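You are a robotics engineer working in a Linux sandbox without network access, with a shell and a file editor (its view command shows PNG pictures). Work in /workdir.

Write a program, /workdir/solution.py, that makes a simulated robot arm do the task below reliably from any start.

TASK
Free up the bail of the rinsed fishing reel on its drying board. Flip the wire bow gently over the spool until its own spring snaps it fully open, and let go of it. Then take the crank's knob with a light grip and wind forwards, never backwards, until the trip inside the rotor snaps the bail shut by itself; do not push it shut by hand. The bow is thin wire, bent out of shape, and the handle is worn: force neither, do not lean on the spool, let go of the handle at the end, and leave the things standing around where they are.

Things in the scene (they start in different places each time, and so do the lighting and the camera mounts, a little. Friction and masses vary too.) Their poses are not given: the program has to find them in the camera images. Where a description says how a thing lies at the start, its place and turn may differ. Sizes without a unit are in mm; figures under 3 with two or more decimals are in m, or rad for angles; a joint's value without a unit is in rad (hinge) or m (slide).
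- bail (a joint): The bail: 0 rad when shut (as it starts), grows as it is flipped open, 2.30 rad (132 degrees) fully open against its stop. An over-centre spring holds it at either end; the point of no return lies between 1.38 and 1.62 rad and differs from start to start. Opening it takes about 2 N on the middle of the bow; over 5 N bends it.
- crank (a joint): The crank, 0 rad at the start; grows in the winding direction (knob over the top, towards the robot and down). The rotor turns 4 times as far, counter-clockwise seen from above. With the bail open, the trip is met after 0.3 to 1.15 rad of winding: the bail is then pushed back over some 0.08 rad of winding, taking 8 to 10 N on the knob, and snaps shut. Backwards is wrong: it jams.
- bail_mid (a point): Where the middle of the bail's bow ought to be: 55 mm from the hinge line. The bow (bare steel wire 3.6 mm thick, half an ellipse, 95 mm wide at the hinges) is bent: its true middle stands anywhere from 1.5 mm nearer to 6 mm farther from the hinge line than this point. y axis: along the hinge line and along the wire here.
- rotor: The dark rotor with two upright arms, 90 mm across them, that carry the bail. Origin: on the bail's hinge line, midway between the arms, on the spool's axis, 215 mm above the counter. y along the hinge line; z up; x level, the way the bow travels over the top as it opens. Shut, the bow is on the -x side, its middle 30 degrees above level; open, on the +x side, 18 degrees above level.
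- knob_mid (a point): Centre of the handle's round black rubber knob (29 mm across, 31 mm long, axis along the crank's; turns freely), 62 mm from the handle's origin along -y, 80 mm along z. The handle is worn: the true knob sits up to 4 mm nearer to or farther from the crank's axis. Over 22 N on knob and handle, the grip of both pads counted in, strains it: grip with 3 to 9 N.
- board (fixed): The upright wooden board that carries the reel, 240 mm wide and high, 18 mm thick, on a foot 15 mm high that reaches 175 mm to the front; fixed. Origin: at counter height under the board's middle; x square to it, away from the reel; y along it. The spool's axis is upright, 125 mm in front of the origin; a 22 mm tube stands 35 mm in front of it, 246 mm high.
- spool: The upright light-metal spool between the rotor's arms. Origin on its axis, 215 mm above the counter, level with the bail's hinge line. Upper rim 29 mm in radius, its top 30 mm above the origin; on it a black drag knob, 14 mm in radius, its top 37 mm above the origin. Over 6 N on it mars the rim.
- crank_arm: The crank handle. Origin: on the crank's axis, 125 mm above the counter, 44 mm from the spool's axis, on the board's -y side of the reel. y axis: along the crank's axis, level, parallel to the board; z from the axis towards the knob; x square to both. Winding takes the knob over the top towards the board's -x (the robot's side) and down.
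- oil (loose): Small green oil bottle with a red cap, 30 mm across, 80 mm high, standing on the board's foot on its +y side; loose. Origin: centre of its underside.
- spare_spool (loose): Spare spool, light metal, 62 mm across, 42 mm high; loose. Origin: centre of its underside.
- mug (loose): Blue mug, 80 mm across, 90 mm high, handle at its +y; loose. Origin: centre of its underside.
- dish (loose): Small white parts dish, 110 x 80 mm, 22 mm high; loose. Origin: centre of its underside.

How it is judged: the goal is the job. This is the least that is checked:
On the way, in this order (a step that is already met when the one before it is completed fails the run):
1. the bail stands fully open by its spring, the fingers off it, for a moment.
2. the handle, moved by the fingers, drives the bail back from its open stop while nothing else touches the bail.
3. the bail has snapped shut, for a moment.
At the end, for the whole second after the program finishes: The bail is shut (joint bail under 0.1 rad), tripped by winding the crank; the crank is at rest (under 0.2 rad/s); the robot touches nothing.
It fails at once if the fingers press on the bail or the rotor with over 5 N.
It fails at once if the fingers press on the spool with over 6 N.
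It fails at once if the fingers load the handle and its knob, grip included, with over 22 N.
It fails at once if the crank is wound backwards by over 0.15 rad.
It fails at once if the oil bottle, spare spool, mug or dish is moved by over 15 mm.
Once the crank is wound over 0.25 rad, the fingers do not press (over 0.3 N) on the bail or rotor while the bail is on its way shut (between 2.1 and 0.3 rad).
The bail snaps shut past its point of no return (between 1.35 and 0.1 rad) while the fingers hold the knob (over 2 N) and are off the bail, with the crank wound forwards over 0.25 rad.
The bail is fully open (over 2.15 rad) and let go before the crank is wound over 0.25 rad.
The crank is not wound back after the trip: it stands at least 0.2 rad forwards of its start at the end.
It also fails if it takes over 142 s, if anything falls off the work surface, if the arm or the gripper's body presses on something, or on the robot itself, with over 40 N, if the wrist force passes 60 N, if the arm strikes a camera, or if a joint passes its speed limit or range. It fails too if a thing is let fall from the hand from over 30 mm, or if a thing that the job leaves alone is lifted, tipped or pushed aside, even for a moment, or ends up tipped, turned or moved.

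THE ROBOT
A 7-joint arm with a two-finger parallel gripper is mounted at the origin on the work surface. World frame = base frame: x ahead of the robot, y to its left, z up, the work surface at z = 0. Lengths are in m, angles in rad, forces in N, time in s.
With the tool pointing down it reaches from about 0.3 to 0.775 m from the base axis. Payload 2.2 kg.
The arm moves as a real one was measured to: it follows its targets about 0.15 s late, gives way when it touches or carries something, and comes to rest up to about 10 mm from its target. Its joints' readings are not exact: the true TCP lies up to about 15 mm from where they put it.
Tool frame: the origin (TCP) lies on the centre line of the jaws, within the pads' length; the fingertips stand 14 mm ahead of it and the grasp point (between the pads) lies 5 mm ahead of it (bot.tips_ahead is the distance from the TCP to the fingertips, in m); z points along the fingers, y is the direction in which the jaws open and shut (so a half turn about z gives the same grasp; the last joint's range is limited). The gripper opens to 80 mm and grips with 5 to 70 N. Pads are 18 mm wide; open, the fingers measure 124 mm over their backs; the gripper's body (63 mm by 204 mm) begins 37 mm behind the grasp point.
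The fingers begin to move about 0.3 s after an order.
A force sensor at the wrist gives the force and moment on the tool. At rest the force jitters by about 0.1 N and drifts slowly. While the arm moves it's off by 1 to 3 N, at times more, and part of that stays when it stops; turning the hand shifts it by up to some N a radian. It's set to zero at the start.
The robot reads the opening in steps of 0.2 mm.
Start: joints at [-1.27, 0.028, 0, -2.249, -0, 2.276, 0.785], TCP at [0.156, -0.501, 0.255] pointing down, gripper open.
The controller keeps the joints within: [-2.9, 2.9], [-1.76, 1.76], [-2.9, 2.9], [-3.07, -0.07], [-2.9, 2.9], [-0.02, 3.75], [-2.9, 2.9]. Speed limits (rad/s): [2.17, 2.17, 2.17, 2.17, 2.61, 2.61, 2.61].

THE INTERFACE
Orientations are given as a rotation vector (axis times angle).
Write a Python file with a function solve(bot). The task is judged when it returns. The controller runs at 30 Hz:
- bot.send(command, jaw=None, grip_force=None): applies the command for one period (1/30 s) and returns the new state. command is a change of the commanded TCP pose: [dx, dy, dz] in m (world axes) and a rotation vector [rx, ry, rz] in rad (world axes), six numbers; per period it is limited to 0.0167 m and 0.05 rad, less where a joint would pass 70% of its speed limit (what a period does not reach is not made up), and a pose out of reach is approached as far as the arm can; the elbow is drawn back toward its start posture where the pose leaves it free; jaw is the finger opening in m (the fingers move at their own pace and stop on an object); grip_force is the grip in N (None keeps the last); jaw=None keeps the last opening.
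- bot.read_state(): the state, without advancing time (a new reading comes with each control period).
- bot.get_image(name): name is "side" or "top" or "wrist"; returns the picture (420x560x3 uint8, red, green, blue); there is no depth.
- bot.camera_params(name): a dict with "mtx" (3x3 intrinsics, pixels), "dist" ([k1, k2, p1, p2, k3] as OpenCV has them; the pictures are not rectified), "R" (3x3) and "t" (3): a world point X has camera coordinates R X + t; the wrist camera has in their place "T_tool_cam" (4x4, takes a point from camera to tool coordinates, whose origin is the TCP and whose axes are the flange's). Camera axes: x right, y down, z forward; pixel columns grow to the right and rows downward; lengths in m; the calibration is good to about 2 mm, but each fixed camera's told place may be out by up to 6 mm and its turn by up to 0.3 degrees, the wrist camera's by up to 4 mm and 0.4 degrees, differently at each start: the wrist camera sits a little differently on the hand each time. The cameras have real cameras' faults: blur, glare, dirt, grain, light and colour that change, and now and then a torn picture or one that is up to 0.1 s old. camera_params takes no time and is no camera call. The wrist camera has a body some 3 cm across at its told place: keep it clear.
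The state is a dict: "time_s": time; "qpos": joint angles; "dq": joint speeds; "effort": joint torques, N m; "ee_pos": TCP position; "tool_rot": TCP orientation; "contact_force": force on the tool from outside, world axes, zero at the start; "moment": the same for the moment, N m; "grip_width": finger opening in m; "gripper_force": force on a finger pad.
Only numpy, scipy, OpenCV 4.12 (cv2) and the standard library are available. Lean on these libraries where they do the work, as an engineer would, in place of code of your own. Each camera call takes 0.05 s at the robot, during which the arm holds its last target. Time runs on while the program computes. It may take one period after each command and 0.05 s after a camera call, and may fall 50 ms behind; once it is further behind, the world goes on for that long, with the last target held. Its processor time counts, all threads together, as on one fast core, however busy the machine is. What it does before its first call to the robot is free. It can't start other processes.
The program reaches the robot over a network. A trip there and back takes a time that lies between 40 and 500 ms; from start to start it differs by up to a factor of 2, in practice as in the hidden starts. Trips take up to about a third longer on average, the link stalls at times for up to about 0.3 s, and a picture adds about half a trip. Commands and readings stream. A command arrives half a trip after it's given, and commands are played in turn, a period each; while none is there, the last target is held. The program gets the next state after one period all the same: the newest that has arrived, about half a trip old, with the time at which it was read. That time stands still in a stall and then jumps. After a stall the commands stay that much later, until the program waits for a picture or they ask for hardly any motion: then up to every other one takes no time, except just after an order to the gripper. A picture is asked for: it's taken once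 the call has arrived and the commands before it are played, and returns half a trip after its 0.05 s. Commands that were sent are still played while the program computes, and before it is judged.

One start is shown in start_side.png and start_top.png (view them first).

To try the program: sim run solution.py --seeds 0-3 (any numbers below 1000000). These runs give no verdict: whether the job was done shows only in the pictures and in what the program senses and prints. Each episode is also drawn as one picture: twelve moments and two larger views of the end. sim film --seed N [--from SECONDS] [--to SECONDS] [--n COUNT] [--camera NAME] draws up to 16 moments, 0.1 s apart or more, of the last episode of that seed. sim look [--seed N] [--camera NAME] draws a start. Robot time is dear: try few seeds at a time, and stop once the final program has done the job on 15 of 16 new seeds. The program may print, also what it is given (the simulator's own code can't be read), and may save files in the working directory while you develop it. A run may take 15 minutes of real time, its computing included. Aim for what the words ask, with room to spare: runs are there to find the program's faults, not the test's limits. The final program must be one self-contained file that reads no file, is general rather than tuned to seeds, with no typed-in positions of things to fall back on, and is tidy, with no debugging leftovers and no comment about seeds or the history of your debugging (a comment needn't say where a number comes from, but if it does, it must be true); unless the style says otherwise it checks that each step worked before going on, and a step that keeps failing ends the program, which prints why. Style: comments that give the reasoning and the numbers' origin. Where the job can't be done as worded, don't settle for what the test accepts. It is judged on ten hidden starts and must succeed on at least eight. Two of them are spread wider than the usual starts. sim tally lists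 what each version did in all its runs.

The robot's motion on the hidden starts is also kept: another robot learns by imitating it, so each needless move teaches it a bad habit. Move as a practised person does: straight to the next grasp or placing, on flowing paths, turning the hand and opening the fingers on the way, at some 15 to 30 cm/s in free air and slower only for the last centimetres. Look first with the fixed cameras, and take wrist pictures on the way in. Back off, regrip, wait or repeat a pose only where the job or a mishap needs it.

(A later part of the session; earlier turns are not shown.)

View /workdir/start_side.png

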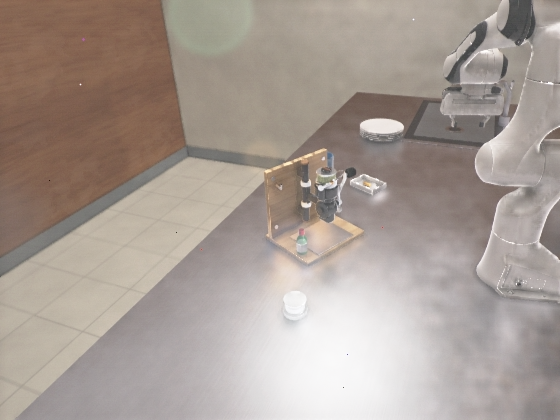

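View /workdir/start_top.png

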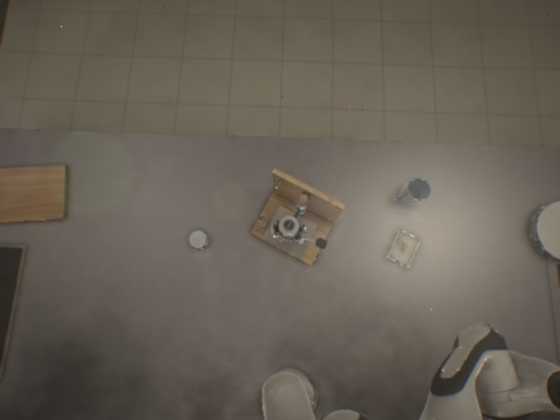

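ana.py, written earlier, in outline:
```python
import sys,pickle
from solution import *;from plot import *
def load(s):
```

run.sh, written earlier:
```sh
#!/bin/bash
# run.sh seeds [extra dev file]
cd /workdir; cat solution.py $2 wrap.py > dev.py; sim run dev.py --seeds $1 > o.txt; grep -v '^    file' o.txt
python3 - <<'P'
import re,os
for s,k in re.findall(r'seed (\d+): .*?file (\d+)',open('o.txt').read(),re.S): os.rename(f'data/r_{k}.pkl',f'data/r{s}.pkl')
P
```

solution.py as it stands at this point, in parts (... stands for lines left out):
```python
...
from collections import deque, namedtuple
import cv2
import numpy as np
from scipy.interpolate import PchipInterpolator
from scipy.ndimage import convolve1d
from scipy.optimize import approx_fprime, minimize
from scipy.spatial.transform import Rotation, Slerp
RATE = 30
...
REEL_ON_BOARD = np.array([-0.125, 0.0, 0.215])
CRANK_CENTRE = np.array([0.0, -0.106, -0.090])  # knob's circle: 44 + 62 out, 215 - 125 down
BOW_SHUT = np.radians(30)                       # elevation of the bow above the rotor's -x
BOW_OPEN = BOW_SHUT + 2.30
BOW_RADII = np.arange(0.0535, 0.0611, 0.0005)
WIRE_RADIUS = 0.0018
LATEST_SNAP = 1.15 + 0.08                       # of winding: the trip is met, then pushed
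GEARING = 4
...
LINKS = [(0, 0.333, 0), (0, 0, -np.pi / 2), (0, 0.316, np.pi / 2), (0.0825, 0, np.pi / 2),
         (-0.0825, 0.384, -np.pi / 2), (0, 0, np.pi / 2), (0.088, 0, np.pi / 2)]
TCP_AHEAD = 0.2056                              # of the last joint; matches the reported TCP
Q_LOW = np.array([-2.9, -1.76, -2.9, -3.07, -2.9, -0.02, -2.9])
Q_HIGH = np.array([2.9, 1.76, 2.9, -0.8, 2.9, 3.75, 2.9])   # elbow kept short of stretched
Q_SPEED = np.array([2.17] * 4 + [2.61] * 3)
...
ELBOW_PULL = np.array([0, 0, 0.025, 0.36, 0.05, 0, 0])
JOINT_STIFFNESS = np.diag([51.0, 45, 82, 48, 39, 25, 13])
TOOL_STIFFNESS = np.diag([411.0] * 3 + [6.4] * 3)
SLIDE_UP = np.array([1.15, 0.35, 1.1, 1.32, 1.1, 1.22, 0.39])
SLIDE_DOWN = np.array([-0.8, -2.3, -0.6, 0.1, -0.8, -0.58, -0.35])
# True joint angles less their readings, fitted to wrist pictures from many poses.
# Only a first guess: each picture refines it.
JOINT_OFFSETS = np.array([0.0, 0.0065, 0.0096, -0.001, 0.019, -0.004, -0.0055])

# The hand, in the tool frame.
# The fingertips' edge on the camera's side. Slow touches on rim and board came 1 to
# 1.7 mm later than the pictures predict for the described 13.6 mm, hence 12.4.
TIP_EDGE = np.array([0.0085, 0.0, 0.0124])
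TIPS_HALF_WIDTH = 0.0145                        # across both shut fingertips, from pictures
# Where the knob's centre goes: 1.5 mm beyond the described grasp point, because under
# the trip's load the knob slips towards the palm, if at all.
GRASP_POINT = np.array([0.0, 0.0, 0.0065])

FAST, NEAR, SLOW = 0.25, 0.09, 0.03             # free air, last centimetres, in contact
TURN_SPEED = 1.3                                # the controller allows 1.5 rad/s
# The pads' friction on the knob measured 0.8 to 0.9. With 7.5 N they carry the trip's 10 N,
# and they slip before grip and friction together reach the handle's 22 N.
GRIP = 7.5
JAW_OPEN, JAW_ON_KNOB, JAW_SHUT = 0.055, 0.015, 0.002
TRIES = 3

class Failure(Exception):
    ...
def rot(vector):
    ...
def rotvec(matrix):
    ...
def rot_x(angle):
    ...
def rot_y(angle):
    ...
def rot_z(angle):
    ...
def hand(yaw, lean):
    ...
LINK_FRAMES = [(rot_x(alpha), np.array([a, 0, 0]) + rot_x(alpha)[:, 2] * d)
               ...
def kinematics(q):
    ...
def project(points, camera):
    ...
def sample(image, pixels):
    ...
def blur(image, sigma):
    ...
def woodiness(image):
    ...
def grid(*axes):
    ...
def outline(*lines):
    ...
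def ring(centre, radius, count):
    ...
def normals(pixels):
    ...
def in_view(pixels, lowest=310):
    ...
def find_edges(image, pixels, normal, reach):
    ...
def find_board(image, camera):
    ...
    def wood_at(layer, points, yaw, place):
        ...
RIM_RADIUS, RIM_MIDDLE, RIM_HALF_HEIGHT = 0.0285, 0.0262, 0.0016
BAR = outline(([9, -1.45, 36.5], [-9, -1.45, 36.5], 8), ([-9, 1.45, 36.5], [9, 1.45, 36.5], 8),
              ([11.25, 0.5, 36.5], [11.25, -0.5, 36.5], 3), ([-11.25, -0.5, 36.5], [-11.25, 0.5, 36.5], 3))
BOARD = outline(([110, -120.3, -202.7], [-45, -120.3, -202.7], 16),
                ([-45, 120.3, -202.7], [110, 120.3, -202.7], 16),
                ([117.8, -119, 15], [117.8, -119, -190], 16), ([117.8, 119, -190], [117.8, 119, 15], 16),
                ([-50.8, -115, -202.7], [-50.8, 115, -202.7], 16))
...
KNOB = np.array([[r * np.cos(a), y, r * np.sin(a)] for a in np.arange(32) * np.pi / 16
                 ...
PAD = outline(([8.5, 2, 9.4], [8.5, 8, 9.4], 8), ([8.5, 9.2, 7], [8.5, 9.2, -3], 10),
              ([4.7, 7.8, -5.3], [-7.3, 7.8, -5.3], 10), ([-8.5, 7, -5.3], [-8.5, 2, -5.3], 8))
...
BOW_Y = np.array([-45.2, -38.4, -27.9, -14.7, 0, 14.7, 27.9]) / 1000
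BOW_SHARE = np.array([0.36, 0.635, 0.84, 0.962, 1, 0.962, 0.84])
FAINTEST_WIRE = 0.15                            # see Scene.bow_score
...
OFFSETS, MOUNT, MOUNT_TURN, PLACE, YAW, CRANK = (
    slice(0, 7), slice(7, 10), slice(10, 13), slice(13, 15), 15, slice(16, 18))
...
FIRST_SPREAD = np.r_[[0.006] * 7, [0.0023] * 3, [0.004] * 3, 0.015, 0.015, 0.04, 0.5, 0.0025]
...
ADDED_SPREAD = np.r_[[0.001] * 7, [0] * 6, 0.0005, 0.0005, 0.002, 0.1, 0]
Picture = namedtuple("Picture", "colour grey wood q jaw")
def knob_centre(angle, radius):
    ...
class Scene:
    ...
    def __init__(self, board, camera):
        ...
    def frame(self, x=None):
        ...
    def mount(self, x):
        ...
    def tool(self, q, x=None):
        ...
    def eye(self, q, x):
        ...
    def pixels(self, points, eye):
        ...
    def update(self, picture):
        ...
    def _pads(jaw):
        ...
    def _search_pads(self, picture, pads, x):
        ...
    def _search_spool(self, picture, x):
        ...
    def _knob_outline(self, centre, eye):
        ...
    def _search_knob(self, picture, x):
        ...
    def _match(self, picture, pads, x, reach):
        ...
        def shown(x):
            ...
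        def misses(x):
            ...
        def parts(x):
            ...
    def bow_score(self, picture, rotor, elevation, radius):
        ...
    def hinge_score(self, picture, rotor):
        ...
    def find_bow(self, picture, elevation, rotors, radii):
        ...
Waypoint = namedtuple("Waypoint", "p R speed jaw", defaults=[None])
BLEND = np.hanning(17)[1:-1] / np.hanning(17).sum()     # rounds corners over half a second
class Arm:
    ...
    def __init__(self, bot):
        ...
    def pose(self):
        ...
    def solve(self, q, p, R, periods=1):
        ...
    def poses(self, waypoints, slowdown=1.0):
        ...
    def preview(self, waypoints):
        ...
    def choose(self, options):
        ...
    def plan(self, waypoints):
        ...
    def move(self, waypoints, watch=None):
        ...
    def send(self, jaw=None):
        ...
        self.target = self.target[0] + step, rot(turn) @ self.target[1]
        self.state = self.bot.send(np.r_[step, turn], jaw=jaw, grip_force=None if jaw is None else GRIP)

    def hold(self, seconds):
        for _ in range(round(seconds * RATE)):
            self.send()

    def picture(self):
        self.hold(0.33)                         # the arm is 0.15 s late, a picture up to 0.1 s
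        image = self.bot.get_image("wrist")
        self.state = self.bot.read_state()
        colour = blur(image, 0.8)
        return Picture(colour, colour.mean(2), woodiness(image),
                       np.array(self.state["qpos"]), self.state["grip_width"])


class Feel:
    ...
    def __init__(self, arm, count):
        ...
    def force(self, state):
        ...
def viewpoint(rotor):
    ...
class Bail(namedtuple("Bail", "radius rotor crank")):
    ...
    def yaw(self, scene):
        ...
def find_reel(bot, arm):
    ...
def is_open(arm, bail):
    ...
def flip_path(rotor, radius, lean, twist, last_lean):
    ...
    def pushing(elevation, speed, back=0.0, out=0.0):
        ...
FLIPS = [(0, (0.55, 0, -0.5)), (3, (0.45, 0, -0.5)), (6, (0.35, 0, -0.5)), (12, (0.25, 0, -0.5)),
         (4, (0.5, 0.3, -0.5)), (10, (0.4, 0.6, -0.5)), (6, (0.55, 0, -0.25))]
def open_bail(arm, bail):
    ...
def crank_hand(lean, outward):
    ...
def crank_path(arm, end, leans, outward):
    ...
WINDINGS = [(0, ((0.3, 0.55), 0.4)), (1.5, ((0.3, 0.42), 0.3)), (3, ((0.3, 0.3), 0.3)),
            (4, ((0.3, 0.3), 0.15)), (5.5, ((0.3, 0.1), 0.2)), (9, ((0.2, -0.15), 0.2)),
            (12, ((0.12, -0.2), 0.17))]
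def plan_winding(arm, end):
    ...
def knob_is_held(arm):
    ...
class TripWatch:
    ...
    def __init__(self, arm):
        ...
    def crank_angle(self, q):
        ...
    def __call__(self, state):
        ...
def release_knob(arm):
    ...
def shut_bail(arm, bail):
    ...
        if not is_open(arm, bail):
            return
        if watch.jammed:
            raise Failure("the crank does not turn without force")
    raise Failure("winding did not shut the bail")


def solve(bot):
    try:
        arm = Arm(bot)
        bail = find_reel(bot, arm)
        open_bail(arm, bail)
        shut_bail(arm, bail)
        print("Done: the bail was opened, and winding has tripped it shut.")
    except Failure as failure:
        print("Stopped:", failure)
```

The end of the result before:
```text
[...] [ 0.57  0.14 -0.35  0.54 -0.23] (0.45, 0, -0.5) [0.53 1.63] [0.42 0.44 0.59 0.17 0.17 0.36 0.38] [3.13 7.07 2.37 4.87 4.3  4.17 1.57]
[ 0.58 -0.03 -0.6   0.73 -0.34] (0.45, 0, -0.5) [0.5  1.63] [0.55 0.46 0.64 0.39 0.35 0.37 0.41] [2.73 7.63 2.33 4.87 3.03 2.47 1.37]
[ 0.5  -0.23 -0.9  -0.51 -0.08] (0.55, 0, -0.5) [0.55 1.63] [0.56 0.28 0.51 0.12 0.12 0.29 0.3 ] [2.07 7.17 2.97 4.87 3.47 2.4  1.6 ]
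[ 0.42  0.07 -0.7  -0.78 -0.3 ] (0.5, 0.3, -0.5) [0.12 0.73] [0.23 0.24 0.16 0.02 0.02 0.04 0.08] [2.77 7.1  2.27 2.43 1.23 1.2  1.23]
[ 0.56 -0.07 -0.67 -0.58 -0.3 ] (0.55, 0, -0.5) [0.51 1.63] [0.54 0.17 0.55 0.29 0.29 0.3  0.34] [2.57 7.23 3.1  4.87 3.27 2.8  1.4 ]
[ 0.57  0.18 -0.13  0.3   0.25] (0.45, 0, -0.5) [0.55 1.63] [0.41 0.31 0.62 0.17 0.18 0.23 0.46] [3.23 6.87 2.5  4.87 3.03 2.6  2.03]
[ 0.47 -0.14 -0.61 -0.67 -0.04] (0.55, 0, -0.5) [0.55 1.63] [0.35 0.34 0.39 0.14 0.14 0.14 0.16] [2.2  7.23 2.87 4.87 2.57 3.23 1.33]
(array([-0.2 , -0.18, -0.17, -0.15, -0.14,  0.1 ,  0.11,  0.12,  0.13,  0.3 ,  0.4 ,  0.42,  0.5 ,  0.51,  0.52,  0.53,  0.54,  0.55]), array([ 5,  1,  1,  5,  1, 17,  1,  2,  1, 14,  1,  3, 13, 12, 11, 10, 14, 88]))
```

```bash
cd /workdir; ./run.sh 100,120,129,131,150,157 | grep -v match; python3 ana.py 100 120 129 131 150 157; cp pics/z.png pics/z3.png; python3 anaw.py 100 120 129 131 150 157
cat > t24.py <<'E'
from ana import *
o=[]
for s in (120,131,157):
    d,L,sc,M,P=load(s);st=[l[2] for l in L];t=np.array([x['time_s'] for x in st]);v=np.array([np.linalg.norm((kinematics(x['qpos'])[2]@x['dq']).reshape(2,3),axis=1) for x in st])
    o.append(panel(t,v*[100,10],f'{s} cm/s, 0.1 rad/s',lim=(0,32)))
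cv2.imwrite('pics/z2.png',np.vstack(o))
E
python3 t24.py
```

View /workdir/pics/z2.png

View /workdir/pics/z3.png

```text
seed 100: ran (22.35 s, 0.6 s of it while the program computed)
  peaks (forces smoothed over 0.04 s; joint_speed as a share of its limit): {'wrist_N': 10.71, 'joint_speed': 0.51}
  printed:
    bow 0.5 [0.546 0.69  0.061] mid 0.69 [-0.15   0.083]
    bow 0.5 [0.081 0.513 0.061] mid 0.67 [-0.154  0.083]
    bow 2.8 [0.667 0.673 0.061] mid 0.67 [-0.154  0.083]
    bow 0.5 [0.524 5.456 0.061] mid 5.22 [0.982 0.083]
    bow 2.8 [0.085 4.816 0.062] mid 5.22 [0.982 0.083]
    Done: the bail was opened, and winding has tripped it shut.
seed 120: ran (22.51 s, 0.57 s of it while the program computed)
  peaks (forces smoothed over 0.04 s; joint_speed as a share of its limit): {'wrist_N': 10.36, 'joint_speed': 0.49}
  printed:
    bow 0.5 [ 0.481 -0.51   0.061] mid -0.20 [-0.146  0.08 ]
    bow 0.5 [ 0.042 -0.103  0.061] mid -0.50 [-0.144  0.08 ]
    bow 2.8 [ 0.635 -0.503  0.061] mid -0.50 [-0.144  0.08 ]
    bow 0.5 [0.618 4.161 0.061] mid 4.24 [1.042 0.08 ]
    bow 2.8 [0.148 3.921 0.059] mid 4.24 [1.042 0.08 ]
    Done: the bail was opened, and winding has tripped it shut.
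seed 129: ran (23.07 s, 0.53 s of it while the program computed)
  peaks (forces smoothed over 0.04 s; joint_speed as a share of its limit): {'wrist_N': 10.04, 'joint_speed': 0.5}
  printed:
    bow 0.5 [ 0.571 -0.18   0.06 ] mid -0.21 [0.112 0.082]
    bow 0.5 [ 0.107 -0.04   0.062] mid -0.20 [0.106 0.082]
    bow 2.8 [ 0.58 -0.2   0.06] mid -0.20 [0.106 0.082]
    bow 0.5 [0.57  4.583 0.06 ] mid 4.66 [1.322 0.082]
    bow 2.8 [0.124 4.423 0.06 ] mid 4.66 [1.322 0.082]
    Done: the bail was opened, and winding has tripped it shut.
seed 131: ran (23.09 s, 0.59 s of it while the program computed)
  peaks (forces smoothed over 0.04 s; joint_speed as a share of its limit): {'wrist_N': 11.21, 'joint_speed': 0.48}
  printed:
    bow 0.5 [ 0.434 -0.36   0.06 ] mid -0.33 [-0.032  0.079]
    bow 0.5 [ 0.141 -0.126  0.06 ] mid -0.37 [-0.033  0.079]
    bow 2.8 [ 0.57  -0.366  0.06 ] mid -0.37 [-0.033  0.079]
    bow 0.5 [0.663 3.882 0.06 ] mid 3.88 [1.029 0.079]
    bow 2.8 [0.101 4.042 0.06 ] mid 3.88 [1.029 0.079]
    Done: the bail was opened, and winding has tripped it shut.
seed 150: ran (24.22 s, 0.59 s of it while the program computed)
  peaks (forces smoothed over 0.04 s; joint_speed as a share of its limit): {'wrist_N': 10.67, 'joint_speed': 0.51}
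  printed:
    bow 0.5 [0.371 0.09  0.054] mid 0.12 [0.066 0.082]
    bow 0.5 [ 0.158 -0.31   0.055] mid 0.09 [0.066 0.082]
    bow 2.8 [0.435 0.17  0.054] mid 0.09 [0.066 0.082]
    bow 0.5 [0.515 4.357 0.054] mid 4.44 [1.153 0.082]
    bow 2.8 [0.114 4.037 0.054] mid 4.44 [1.153 0.082]
    Done: the bail was opened, and winding has tripped it shut.
seed 157: ran (24.24 s, 0.58 s of it while the program computed)
  peaks (forces smoothed over 0.04 s; joint_speed as a share of its limit): {'wrist_N': 10.57, 'joint_speed': 0.51}
  printed:
    bow 0.5 [ 0.381 -0.63   0.054] mid -0.60 [-0.092  0.078]
    bow 0.5 [ 0.066 -0.636  0.055] mid -0.64 [-0.094  0.078]
    bow 2.8 [ 0.478 -0.316  0.054] mid -0.64 [-0.094  0.078]
    bow 0.5 [0.627 4.597 0.054] mid 4.60 [1.215 0.078]
    bow 2.8 [0.122 4.197 0.054] mid 4.60 [1.215 0.078]
    Done: the bail was opened, and winding has tripped it shut.
seed 100 drawn, picture: /workdir/pics/film_48_100.png
seed 120 drawn, picture: /workdir/pics/film_48_120.png
seed 129 drawn, picture: /workdir/pics/film_48_129.png
seed 131 drawn, picture: /workdir/pics/film_48_131.png
seed 150 drawn, picture: /workdir/pics/film_48_150.png
seed 157 drawn, picture: /workdir/pics/film_48_157.png
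6 run
seed 100 rotor 0.69 R 60.5 spool clearance 10.5 min engagement 7.3 |y| 1.8 maxF 2.2 max el 134 guard 2.3 place [ 0.47  0.13 -0.53] rest err [0.77 4.03 5.5 ]
seed 120 rotor -0.51 R 60.5 spool clearance 9.9 min engagement 7.7 |y| 2.3 maxF 2.0 max el 133 guard 2.1 place [ 0.52 -0.16  0.27] rest err [0.66 4.13 5.41]
seed 129 rotor -0.18 R 60.0 spool clearance 9.3 min engagement 7.5 |y| 2.3 maxF 2.1 max el 134 guard 1.9 place [ 0.46 -0.14  0.01] rest err [2.14 4.77 7.02]
seed 131 rotor -0.36 R 60.0 spool clearance 8.0 min engagement 8.1 |y| 4.3 maxF 2.3 max el 136 guard 2.3 place [ 0.58  0.14 -0.52] rest err [1.23 2.48 4.75]
seed 150 rotor 0.09 R 53.5 spool clearance 4.8 min engagement 4.3 |y| 3.1 maxF 1.9 max el 133 guard 2.3 place [0.46 0.18 0.15] rest err [0.65 3.96 4.94]
seed 157 rotor -0.63 R 53.5 spool clearance 5.2 min engagement 4.8 |y| 4.9 maxF 2.1 max el 136 guard 1.9 place [0.44 0.17 0.11] rest err [0.78 3.25 4.37]
seed 100 side 1 start -0.15 r 83.3 trip at 0.65 lean 0.17 theta 0.33 F [ 9.83  2.05 -1.83] maxF 10.7 grip 7.5 end 1.15 knob after 1.14 room 0.15 qerr 0.07 off at grip [ 0.34 -1.52  0.46]
seed 120 side 1 start -0.14 r 79.6 trip at 0.69 lean 0.37 theta 0.18 F [10.19 -0.46  1.42] maxF 10.3 grip 7.5 end 1.18 knob after 1.19 room 0.34 qerr 0.29 off at grip [-0.37 -0.87 -1.58]
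seed 129 side 1 start 0.11 r 82.1 trip at 0.74 lean 0.43 theta 0.41 F [10.23  1.94  0.38] maxF 10.4 grip 7.7 end 1.23 knob after 1.22 room 0.14 qerr 0.06 off at grip [-0.11 -0.21 -0.55]
seed 131 side 1 start -0.03 r 78.6 trip at 0.58 lean 0.27 theta 0.27 F [11.28  1.92 -2.97] maxF 12.0 grip 7.7 end 1.09 knob after 1.06 room 0.20 qerr 0.03 off at grip [-0.02 -1.5  -0.76]
seed 150 side 1 start 0.07 r 82.0 trip at 0.56 lean 0.40 theta 0.22 F [10.04  2.    0.04] maxF 10.4 grip 7.7 end 1.10 knob after 1.09 room 0.13 qerr 0.16 off at grip [-2.93 -3.16  3.02]
seed 157 side 1 start -0.09 r 78.3 trip at 0.82 lean 0.43 theta 0.30 F [10.94  2.21 -1.22] maxF 11.2 grip 7.5 end 1.33 knob after 1.31 room 0.17 qerr 0.09 off at grip [ 0.07 -0.34  0.54]
```

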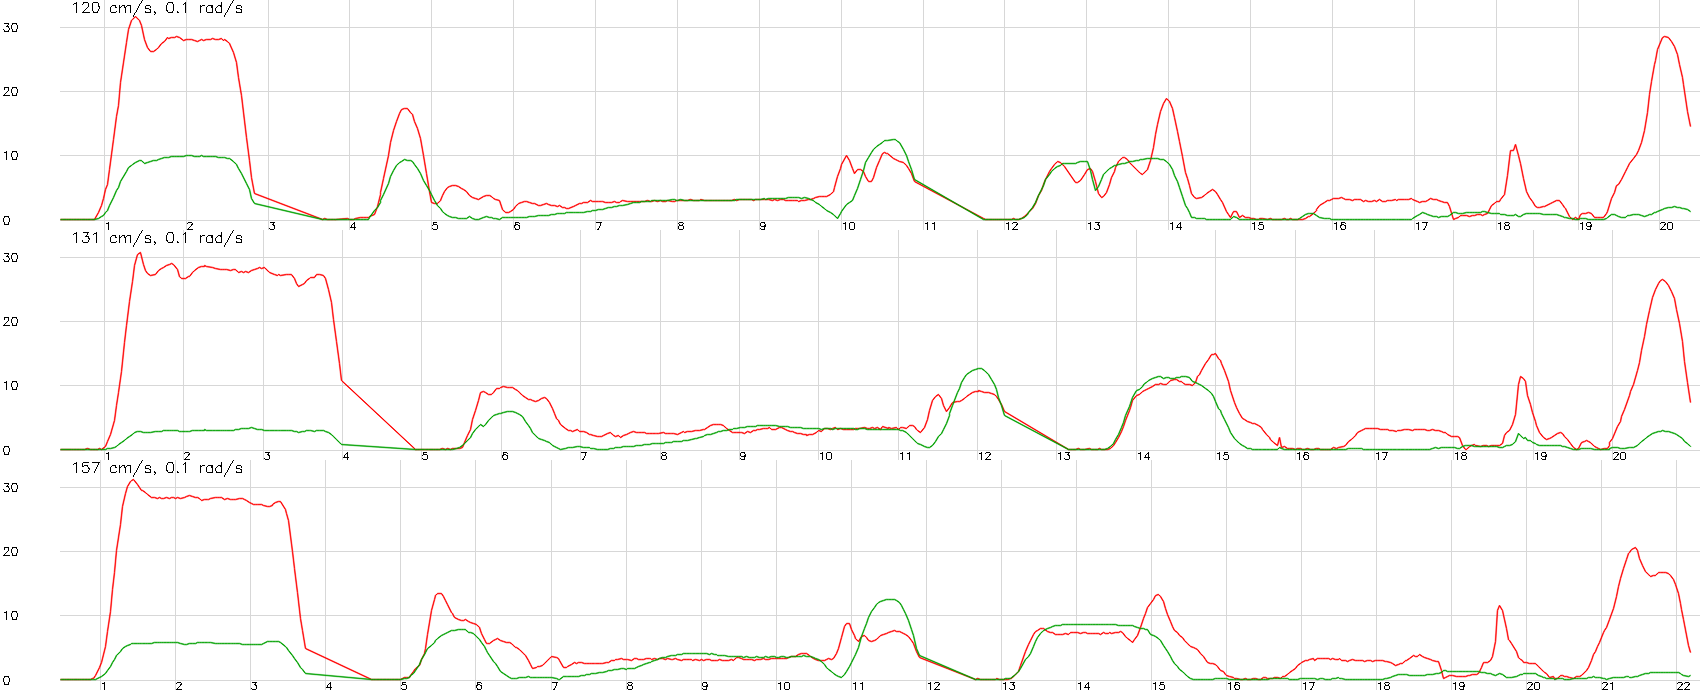

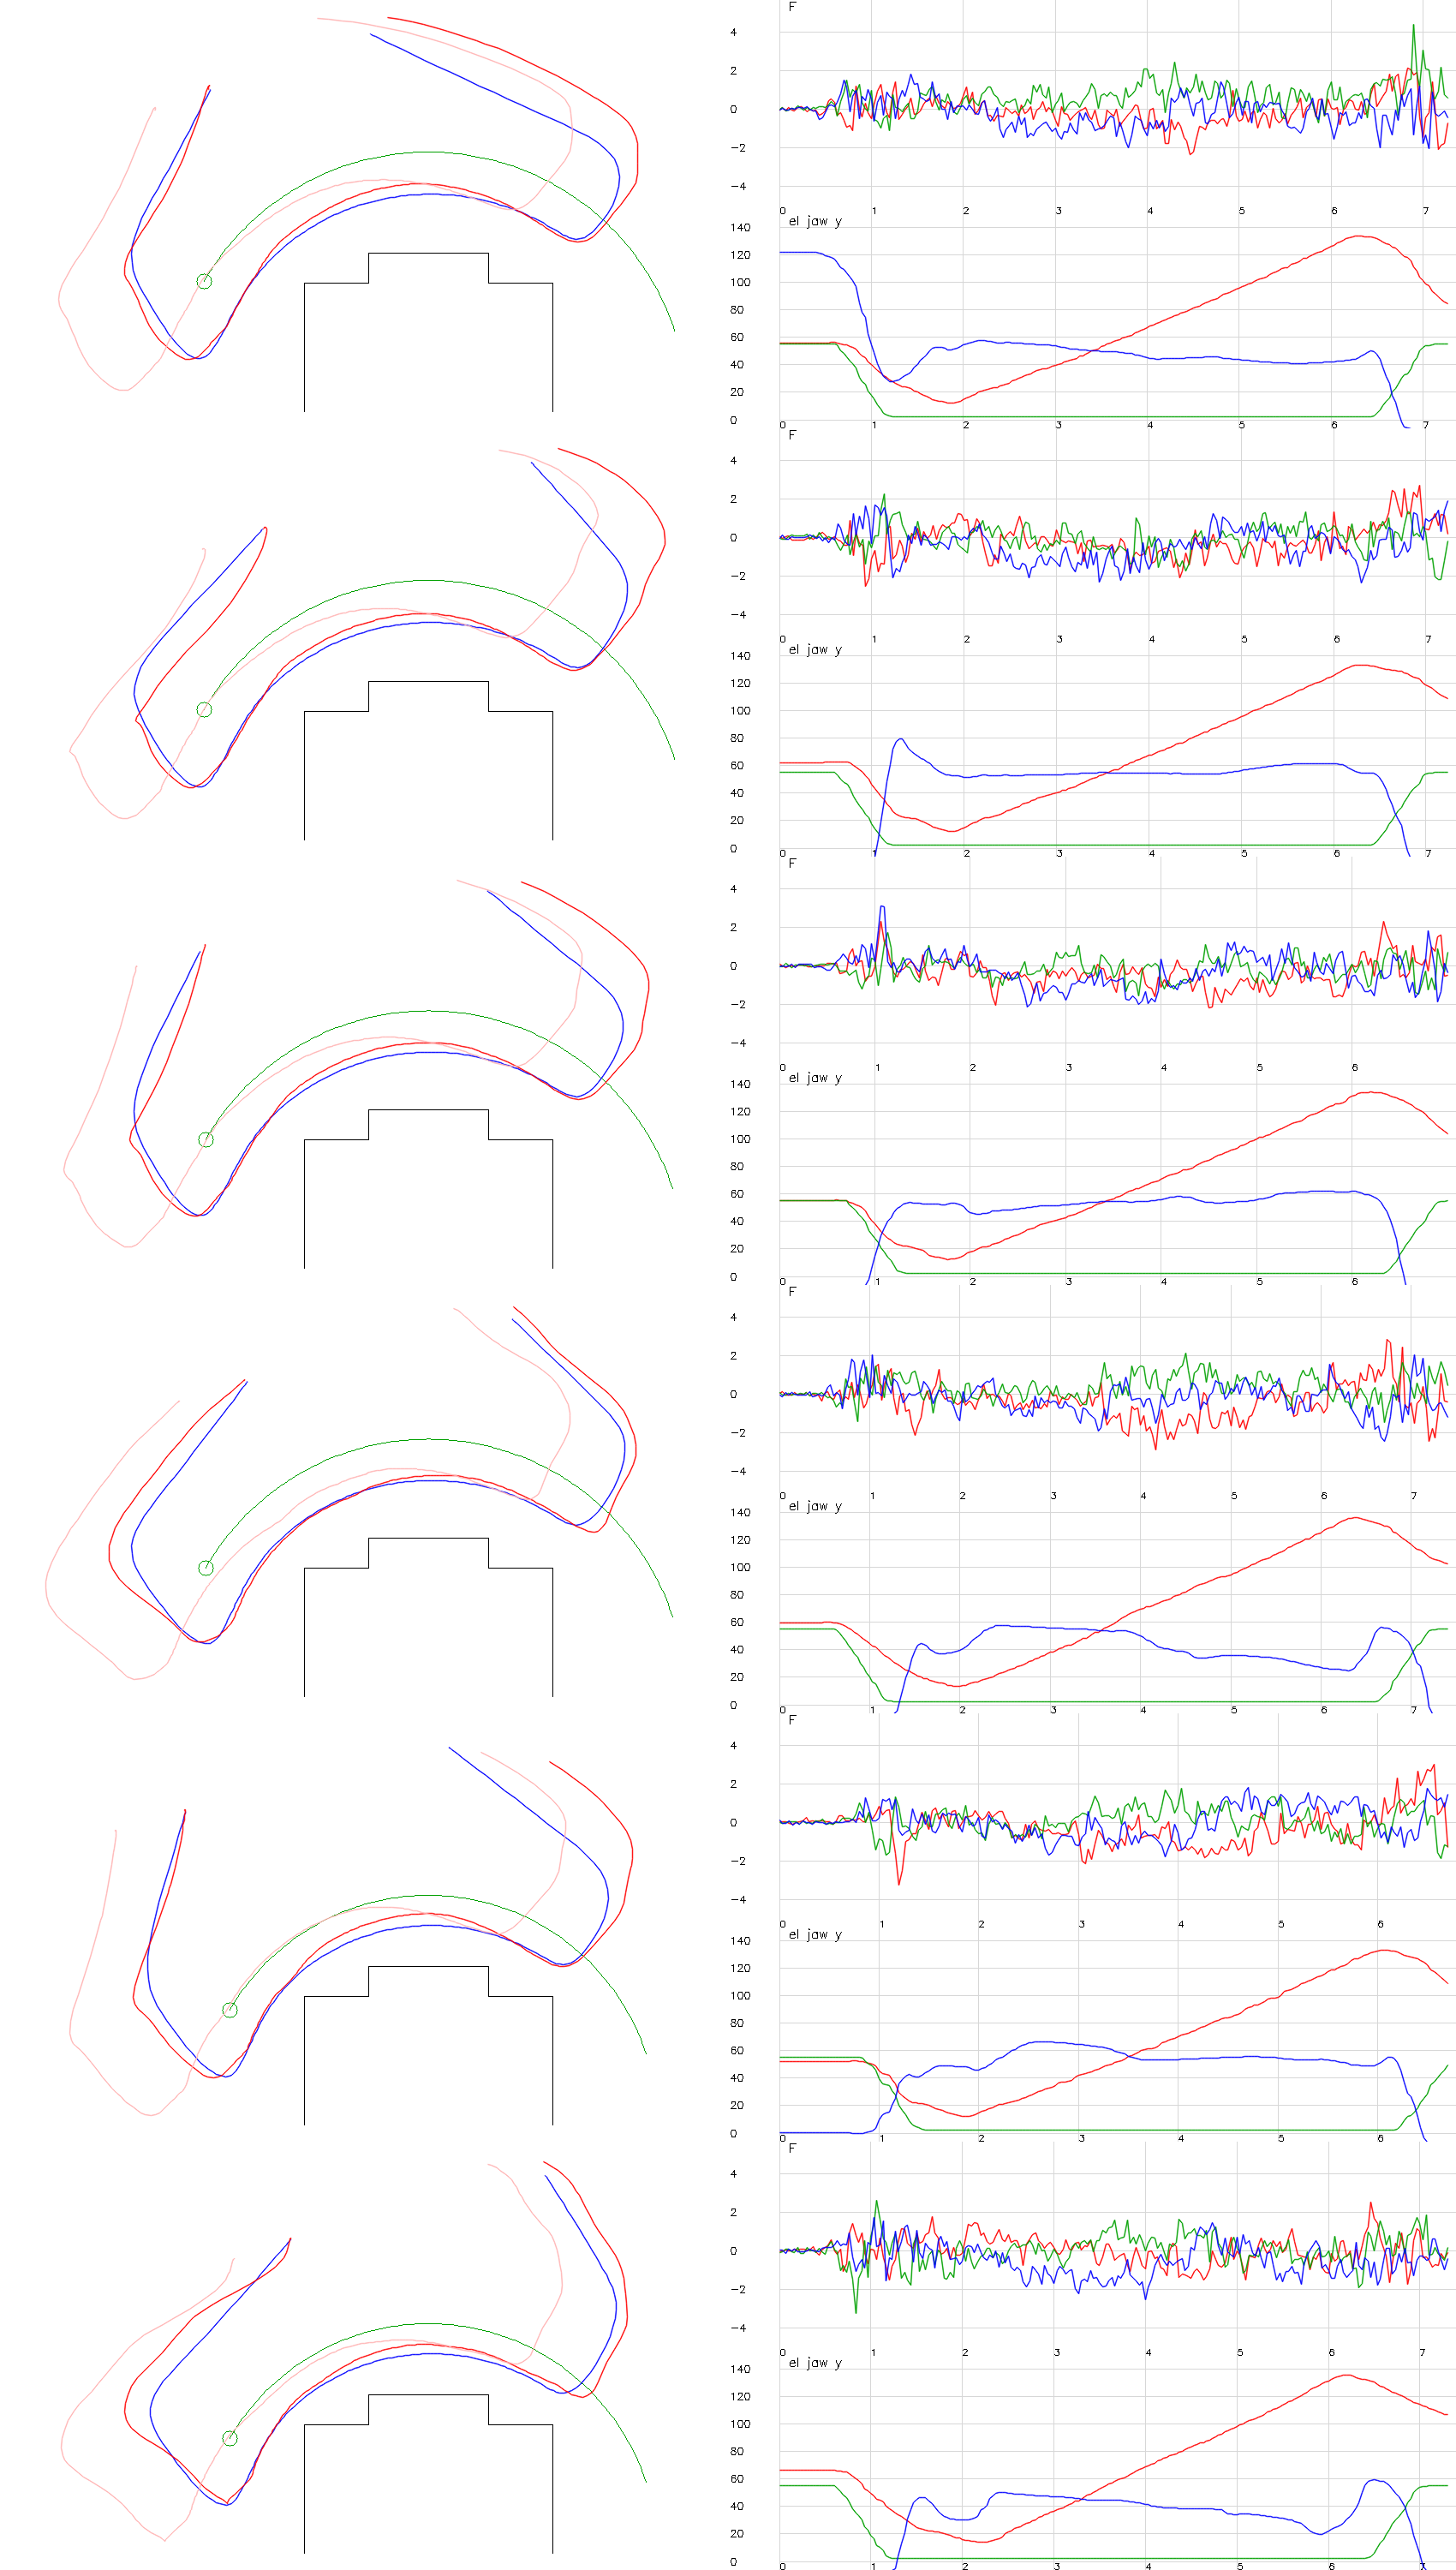

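```bash
cd /workdir; python3 - <<'E'
exec(open('ed.py').read())
between("# Where the knob's centre goes","\nFAST, NEAR","GRASP_POINT = np.array([0.0, 0.0, 0.005])\n")
rep('''        colour = blur(image, 0.8)
        return Picture(colour, colour.mean(2), woodiness(image),
                       np.array(self.state["qpos"]), self.state["grip_width"])
''','''        # Plan on from the same pose, but with the elbow where the controller has put it.
        q, pose = np.array(self.state["qpos"]), self.pose()
        self.q = self.solve(self.solve(q, *pose, periods=0), *pose, periods=0)
        colour = blur(image, 0.8)
        return Picture(colour, colour.mean(2), woodiness(image), q, self.state["grip_width"])
''')
rep('''    def picture(self):
''','''    def picture(self):
        """A wrist picture with the arm at rest."""
''')
rep("# The hand, in the tool frame.\n# The fingertips' edge on the camera's side. Slow touches on rim and board came 1 to\n# 1.7 mm later than the pictures predict for the described 13.6 mm, hence 12.4.","# The hand, in the tool frame. TIP_EDGE is the fingertips' edge on the camera's side: slow\n# touches on rim and board came 1 to 1.7 mm later than the pictures predict for the\n# described 13.6 mm, hence 12.4.")
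rep('''def solve(bot):
''','''def solve(bot):
    """Do the job, or stop at the step that keeps failing and say why."""
''')
save()
E
sed -n 305,565p solution.py; awk 'length>110' solution.py | wc -l; grep -n -i "seed\|debug\|print" solution.py
```

```text

    def pixels(self, points, eye):
        return project((points - eye[0]) @ eye[1], self.camera)

    def update(self, picture):
        """Fit the picture's edges. False, and nothing changed, if they do not match."""
        x = self.x.copy()
        pads = self._pads(picture.jaw) if self.first else np.zeros((2, 0, 3))
        if self.first:
            x[MOUNT] = self._search_pads(picture, pads, x)
            x[PLACE] += self._search_spool(picture, x)
        x[CRANK.start] = self._search_knob(picture, x)
        root = np.linalg.cholesky(self.cov + np.diag(ADDED_SPREAD ** 2))
        z = np.linalg.solve(root, x - self.x)   # in units of the spread, so the prior is |z|
        for reach in (12, 6, 3, 2):
            residuals, parts = self._match(picture, pads, self.x + root @ z, reach)
            slope = approx_fprime(z, lambda v: residuals(self.x + root @ v), 1e-4)
            misses = residuals(self.x + root @ z) - slope @ z
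            # Gauss-Newton, reweighted for a Cauchy loss, so that hidden or wrongly matched
            # edges lose their say. A good edge is taken to be right to half a pixel.
            for _ in range(4):
                weight = 4 / (1 + ((misses + slope @ z) / (reach / 4)) ** 2)
                information = slope.T @ (weight[:, None] * slope) + np.eye(len(z))
                z = -np.linalg.solve(information, slope.T @ (weight * misses))
        matched = parts(self.x + root @ z)
        # In a sound picture half or more of each of these outlines lies on an edge.
        needed = ("rim", "pads", "knob") if self.first else ("rim",)
        if min(matched[name].mean() for name in needed) < 0.4:
            return False
        self.x = self.x + root @ z
        self.cov = root @ np.linalg.inv(information) @ root.T
        self.first = False
        return True

    @staticmethod
    def _pads(jaw):
        left = PAD + [0, jaw / 2, 0]
        return np.concatenate([left, (left * [1, -1, 1])[::-1]], 1)

    def _search_pads(self, picture, pads, x):
        """The mount's shift that shows both pads darker than what lies around them."""
        shifts = grid(*[np.arange(-0.005, 0.0051, 0.001)] * 3)
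        step = 1.5 * normals(self.pixels(pads, self.mount(x)))
        pixels = self.pixels(pads[0] - shifts[:, None], self.mount(x))
        contrast = sample(picture.grey, pixels + step) - sample(picture.grey, pixels - step)
        return shifts[np.tanh(contrast / 20).mean(1).argmax()]

    def _search_spool(self, picture, x):
        """The reel's shift that shows the dark drag knob on the light spool top."""
        span = np.arange(-0.036, 0.0361, 0.0015)
        shifts, eye = grid(span, span, [0]), self.eye(picture.q, x)
        inner, middle, outer = (
            sample(picture.grey, self.pixels(ring([0, 0, z], r, 20)[0] + shifts[:, None], eye))
            for r, z in ((0.011, 0.036), (0.019, 0.029), (0.025, 0.029)))
        best = np.tanh((np.minimum(middle, outer) - inner) / 30).mean(1).argmax()
        return (rot_z(x[YAW]) @ shifts[best])[:2]

    def _knob_outline(self, centre, eye):
        """The knob's silhouette as an outline about its centre."""
        pixels = self.pixels(KNOB + centre, eye)
        hull = cv2.convexHull(pixels.astype(np.float32), returnPoints=False).ravel()
        hull = np.r_[hull, hull[0]]
        run = np.r_[0, np.linalg.norm(np.diff(pixels[hull], axis=0), axis=1).cumsum()]
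        at = (np.arange(40) + np.array([[0], [0.05]])) / 40 * run[-1]
        return np.stack([np.interp(at, run, column) for column in KNOB[hull].T], -1)

    def _search_knob(self, picture, x):
        """The crank angle that shows the knob darker than what lies around it.

        The angle stays as it was if less than half of such an outline is in view.
        """
        eye, (guess, radius) = self.eye(picture.q, x), x[CRANK]
        angles = guess + np.linspace(-1, 1, 61) * (0.9 if self.first else 0.3)
        edge = self._knob_outline(knob_centre(guess, radius), eye)[0]
        inside, outside = (self.pixels(knob_centre(angles, radius)[:, None] + scale * edge, eye)
                           for scale in (0.7, 1.3))
        contrast = np.tanh((sample(picture.grey, outside) - sample(picture.grey, inside)) / 15)
        scores = (contrast * in_view(outside)).mean(1)
        return angles[scores.argmax()] if self.first or scores.max() > 0.5 else guess

    def _match(self, picture, pads, x, reach):
        """Pair the model's outlines with the picture's edges at estimate x."""
        eye = self.eye(picture.q, x)
        # The rim shows its upper edge on its far side and its lower one on its near side.
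        rim = ring([0, 0, RIM_MIDDLE], RIM_RADIUS, 72)
        sight = (eye[0] - rim) / np.linalg.norm(eye[0] - rim, axis=-1, keepdims=True)
        rim[..., 2] -= RIM_HALF_HEIGHT * np.tanh(5 * (sight * rim)[..., :2].sum(-1) / RIM_RADIUS)
        knob = self._knob_outline(knob_centre(*x[CRANK]), eye)

        def shown(x):
            eye = self.eye(picture.q, x)
            points = np.concatenate([rim, BAR, BOARD, knob + knob_centre(*x[CRANK])], 1)
            return np.concatenate([self.pixels(points, eye), self.pixels(pads, self.mount(x))], 1)

        # The parts near the spool are well placed from the start, so they search less far.
        close = min(reach, 6)
        layers = dict(rim=(rim, picture.colour, close), bar=(BAR, picture.colour, min(reach, 3)),
                      board=(BOARD, -300 * picture.wood, reach), knob=(knob, picture.grey, reach),
                      pads=(pads, picture.grey, min(reach, 3)))
        pixels = shown(x)
        normal = normals(pixels)
        found, weight = pixels[0].copy(), np.zeros(len(normal))
        spans, start = {}, 0
        for name, (points, layer, limit) in layers.items():
            span = spans[name] = slice(start, start + points.shape[1])
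            start = span.stop
            if points.size:
                found[span], weight[span] = find_edges(layer, pixels[0, span], normal[span], limit)
            if name != "pads":
                weight[span] *= in_view(pixels[0, span])

        def misses(x):
            return ((shown(x)[0] - found) * normal).sum(1)

        def parts(x):
            good = (np.abs(misses(x)) < 1) & (weight > 0.4)
            return {name: good[span] for name, span in spans.items()}

        return (lambda x: weight * misses(x)), parts

    def bow_score(self, picture, rotor, elevation, radius):
        """How well the wire shows there: about 0.35 to 0.75 where it is, 0.1 elsewhere.

        A point counts if there is an edge on either side of it that runs along the wire.
        The geometric mean over six stretches asks for the whole bow to be there.
        """
        at = np.linspace(0.15, len(BOW_Y) - 1.15, 48) + np.array([[0], [0.01]])
        y, share = (np.interp(at, np.arange(len(BOW_Y)), v) for v in (BOW_Y, BOW_SHARE))
        wire = np.stack([-radius * share, y, 0 * y], -1) @ (rot_z(rotor) @ rot_y(elevation)).T
        eye = self.eye(picture.q, self.x)
        pixels = self.pixels(wire, eye)
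        across = normals(pixels)
        half = 0.0015 * self.camera["mtx"][0, 0] / np.linalg.norm(wire[0] - eye[0], axis=1)
        sides = pixels[0] + np.multiply.outer([-1, 1], half[:, None] * across)
        steps = np.array([across, across[:, ::-1] * [1, -1]])[:, None]
        change = sample(picture.colour, sides + steps) - sample(picture.colour, sides - steps)
        edge, clutter = (change ** 2).sum(-1)
        points = np.sqrt((edge / (edge + 9 * clutter + 100)).prod(0)) * in_view(pixels[0], 415)
        return np.exp(np.log(points.reshape(6, -1).mean(1) + 0.02).mean())

    def hinge_score(self, picture, rotor):
        """How dark the rotor's two hinge caps (17 mm across, 38 to 46 mm out) show there."""
        eye = self.eye(picture.q, self.x)
        along = [-0.044, -0.042, -0.040, 0.040, 0.042, 0.044]
        front, on_front, on_back, back = (
            sample(picture.grey, self.pixels(grid([x], along, [z]) @ rot_z(rotor).T, eye))
            for x, z in ((-0.0115, 0), (-0.005, 0.005), (0.005, 0.005), (0.0115, 0)))
        return np.tanh(np.r_[front - on_front, back - on_back] / 30).mean()

    def find_bow(self, picture, elevation, rotors, radii):
        """The best (score, rotor yaw, bow radius) with the bail at this elevation."""
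        return max((self.bow_score(picture, rotor, elevation, radius), rotor, radius)
                   for rotor in rotors for radius in radii)


# ---------------------------------------------------------------- motion

# A tool pose in the reel frame, the speed to it, and an opening ordered on setting out.
Waypoint = namedtuple("Waypoint", "p R speed jaw", defaults=[None])
BLEND = np.hanning(17)[1:-1] / np.hanning(17).sum()     # rounds corners over half a second


class Arm:
    """Streams smooth paths, planned in joint space so that joint friction can be met."""

    def __init__(self, bot):
        self.bot = bot
        self.state = bot.read_state()
        self.home = np.array(self.state["qpos"])
        self.q = self.home.copy()               # readings the arm should come to
        self.target = np.array(self.state["ee_pos"]), rot(self.state["tool_rot"])
        # From -1 (sliding down) to 1 (up) for each joint; at first, what asks for no torque.
        self.sliding = np.clip(-(SLIDE_UP + SLIDE_DOWN) / (SLIDE_UP - SLIDE_DOWN), -1, 1)
        self.scene = None

    def pose(self):
        return self.scene.tool(self.q)

    def solve(self, q, p, R, periods=1):
        """One step towards a pose in the reel frame, moving the elbow as the controller does."""
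        origin, axes = self.scene.frame()
        at, turned, J = kinematics(q + self.scene.x[OFFSETS])
        error = np.r_[origin + axes @ p - at, rotvec(axes @ R @ turned.T)]
        inverse = J.T @ np.linalg.inv(J @ J.T + 1e-5 * np.eye(6))
        pull = periods * ELBOW_PULL * (self.home - q)
        return q + inverse @ (error - J @ pull) + pull

    def poses(self, waypoints, slowdown=1.0):
        """A pose per period along straight legs, blended; and the period each leg starts in."""
        points = np.array([self.pose()[0]] + [w.p for w in waypoints])
        turns = Rotation.from_matrix([self.pose()[1]] + [w.R for w in waypoints])
        legs = np.maximum(np.linalg.norm(np.diff(points, axis=0), axis=1) / [w.speed for w in waypoints],
                          (turns[1:] * turns[:-1].inv()).magnitude() / TURN_SPEED)
        ends = np.r_[0, np.cumsum(np.maximum(legs, 1e-3) * slowdown)] * RATE
        lead = len(BLEND) // 2
        ticks = np.clip(np.arange(1 - lead, ends[-1] + lead + 1), 0, ends[-1])
        positions = np.stack([np.interp(ticks, ends, column) for column in points.T], 1)
        matrices = Slerp(ends, turns)(ticks).as_matrix()
        positions, matrices = (convolve1d(v, BLEND, axis=0, mode="nearest") for v in (positions, matrices))
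        return positions, Rotation.from_matrix(matrices).as_matrix(), ends[:-1]

    def preview(self, waypoints):
        """Joint readings along the path, roughly (every fourth period)."""
        positions, matrices, _ = self.poses(waypoints)
        path = [self.q]
        for p, R in zip(positions[::4], matrices[::4]):
            path.append(self.solve(path[-1], p, R, 4))
        return np.array(path)

    def choose(self, options):
        """Of (penalty, waypoints), the path that the joints follow best; None if none can.

        It should take little joint travel (the penalties are in rad of it), keep 0.12 rad
        from the limits, and avoid the stretched wrist, where the Jacobian's least singular
        value falls below 0.06 and the joints have to race.
        """
        rated = []
        for penalty, waypoints in options:
            path = self.preview(waypoints)
            room = min((path - Q_LOW).min(), (Q_HIGH - path).min())
            if room > 0.01:
                ease = np.linalg.svd([kinematics(q)[2] for q in path[::2]], compute_uv=False).min()
                travel = np.abs(np.diff(path, axis=0)).sum()
                cost = penalty + travel + 100 * max(0.12 - room, 0) + 200 * max(0.06 - ease, 0)
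                rated.append((cost, waypoints))
        return min(rated, key=lambda pair: pair[0])[1] if rated else None

    def plan(self, waypoints):
        """Joint readings for each period, and the period each leg starts in."""
        # The controller drops what exceeds 70% of a joint's speed, so stay under 55%.
        slowdown = np.ones(len(waypoints))
        for _ in range(5):
            positions, matrices, starts = self.poses(waypoints, slowdown)
            path = [self.q]
            for p, R in zip(positions, matrices):
                path.append(self.solve(path[-1], p, R))
            haste = np.max(np.abs(np.diff(path, axis=0)) * RATE / Q_SPEED, axis=1) / 0.55
            if haste.max() <= 1:
                break
            legs = np.maximum(np.searchsorted(starts + len(BLEND) // 2, np.arange(len(haste))) - 1, 0)
            for leg in np.unique(legs[haste > 1]):
                slowdown[leg] *= min(1.1 * haste[legs == leg].max(), 2)
        return np.array(path[1:]), starts

    def move(self, waypoints, watch=None):
        """Follow the waypoints. Stops early, and returns True, when `watch(state)` does."""
        path, starts = self.plan(waypoints)
        orders = {int(start): w.jaw for start, w in zip(starts, waypoints) if w.jaw is not None}
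        for i, q in enumerate(path):
            # A joint's lead (see send) changes sides over 0.2 s as the joint reverses.
            coming = path[min(i + 3, len(path) - 1)] - path[min(i + 2, len(path) - 1)]
            self.sliding = np.clip(self.sliding + np.clip(coming / 0.002, -0.33, 0.33), -1, 1)
            self.q = q
            self.send(orders.get(i))
            if watch and watch(self.state):
                return True
        return False

    def send(self, jaw=None):
        """One period's command towards self.q.

1
851:        print("Done: the bail was opened, and winding has tripped it shut.")
853:        print("Stopped:", failure)
```

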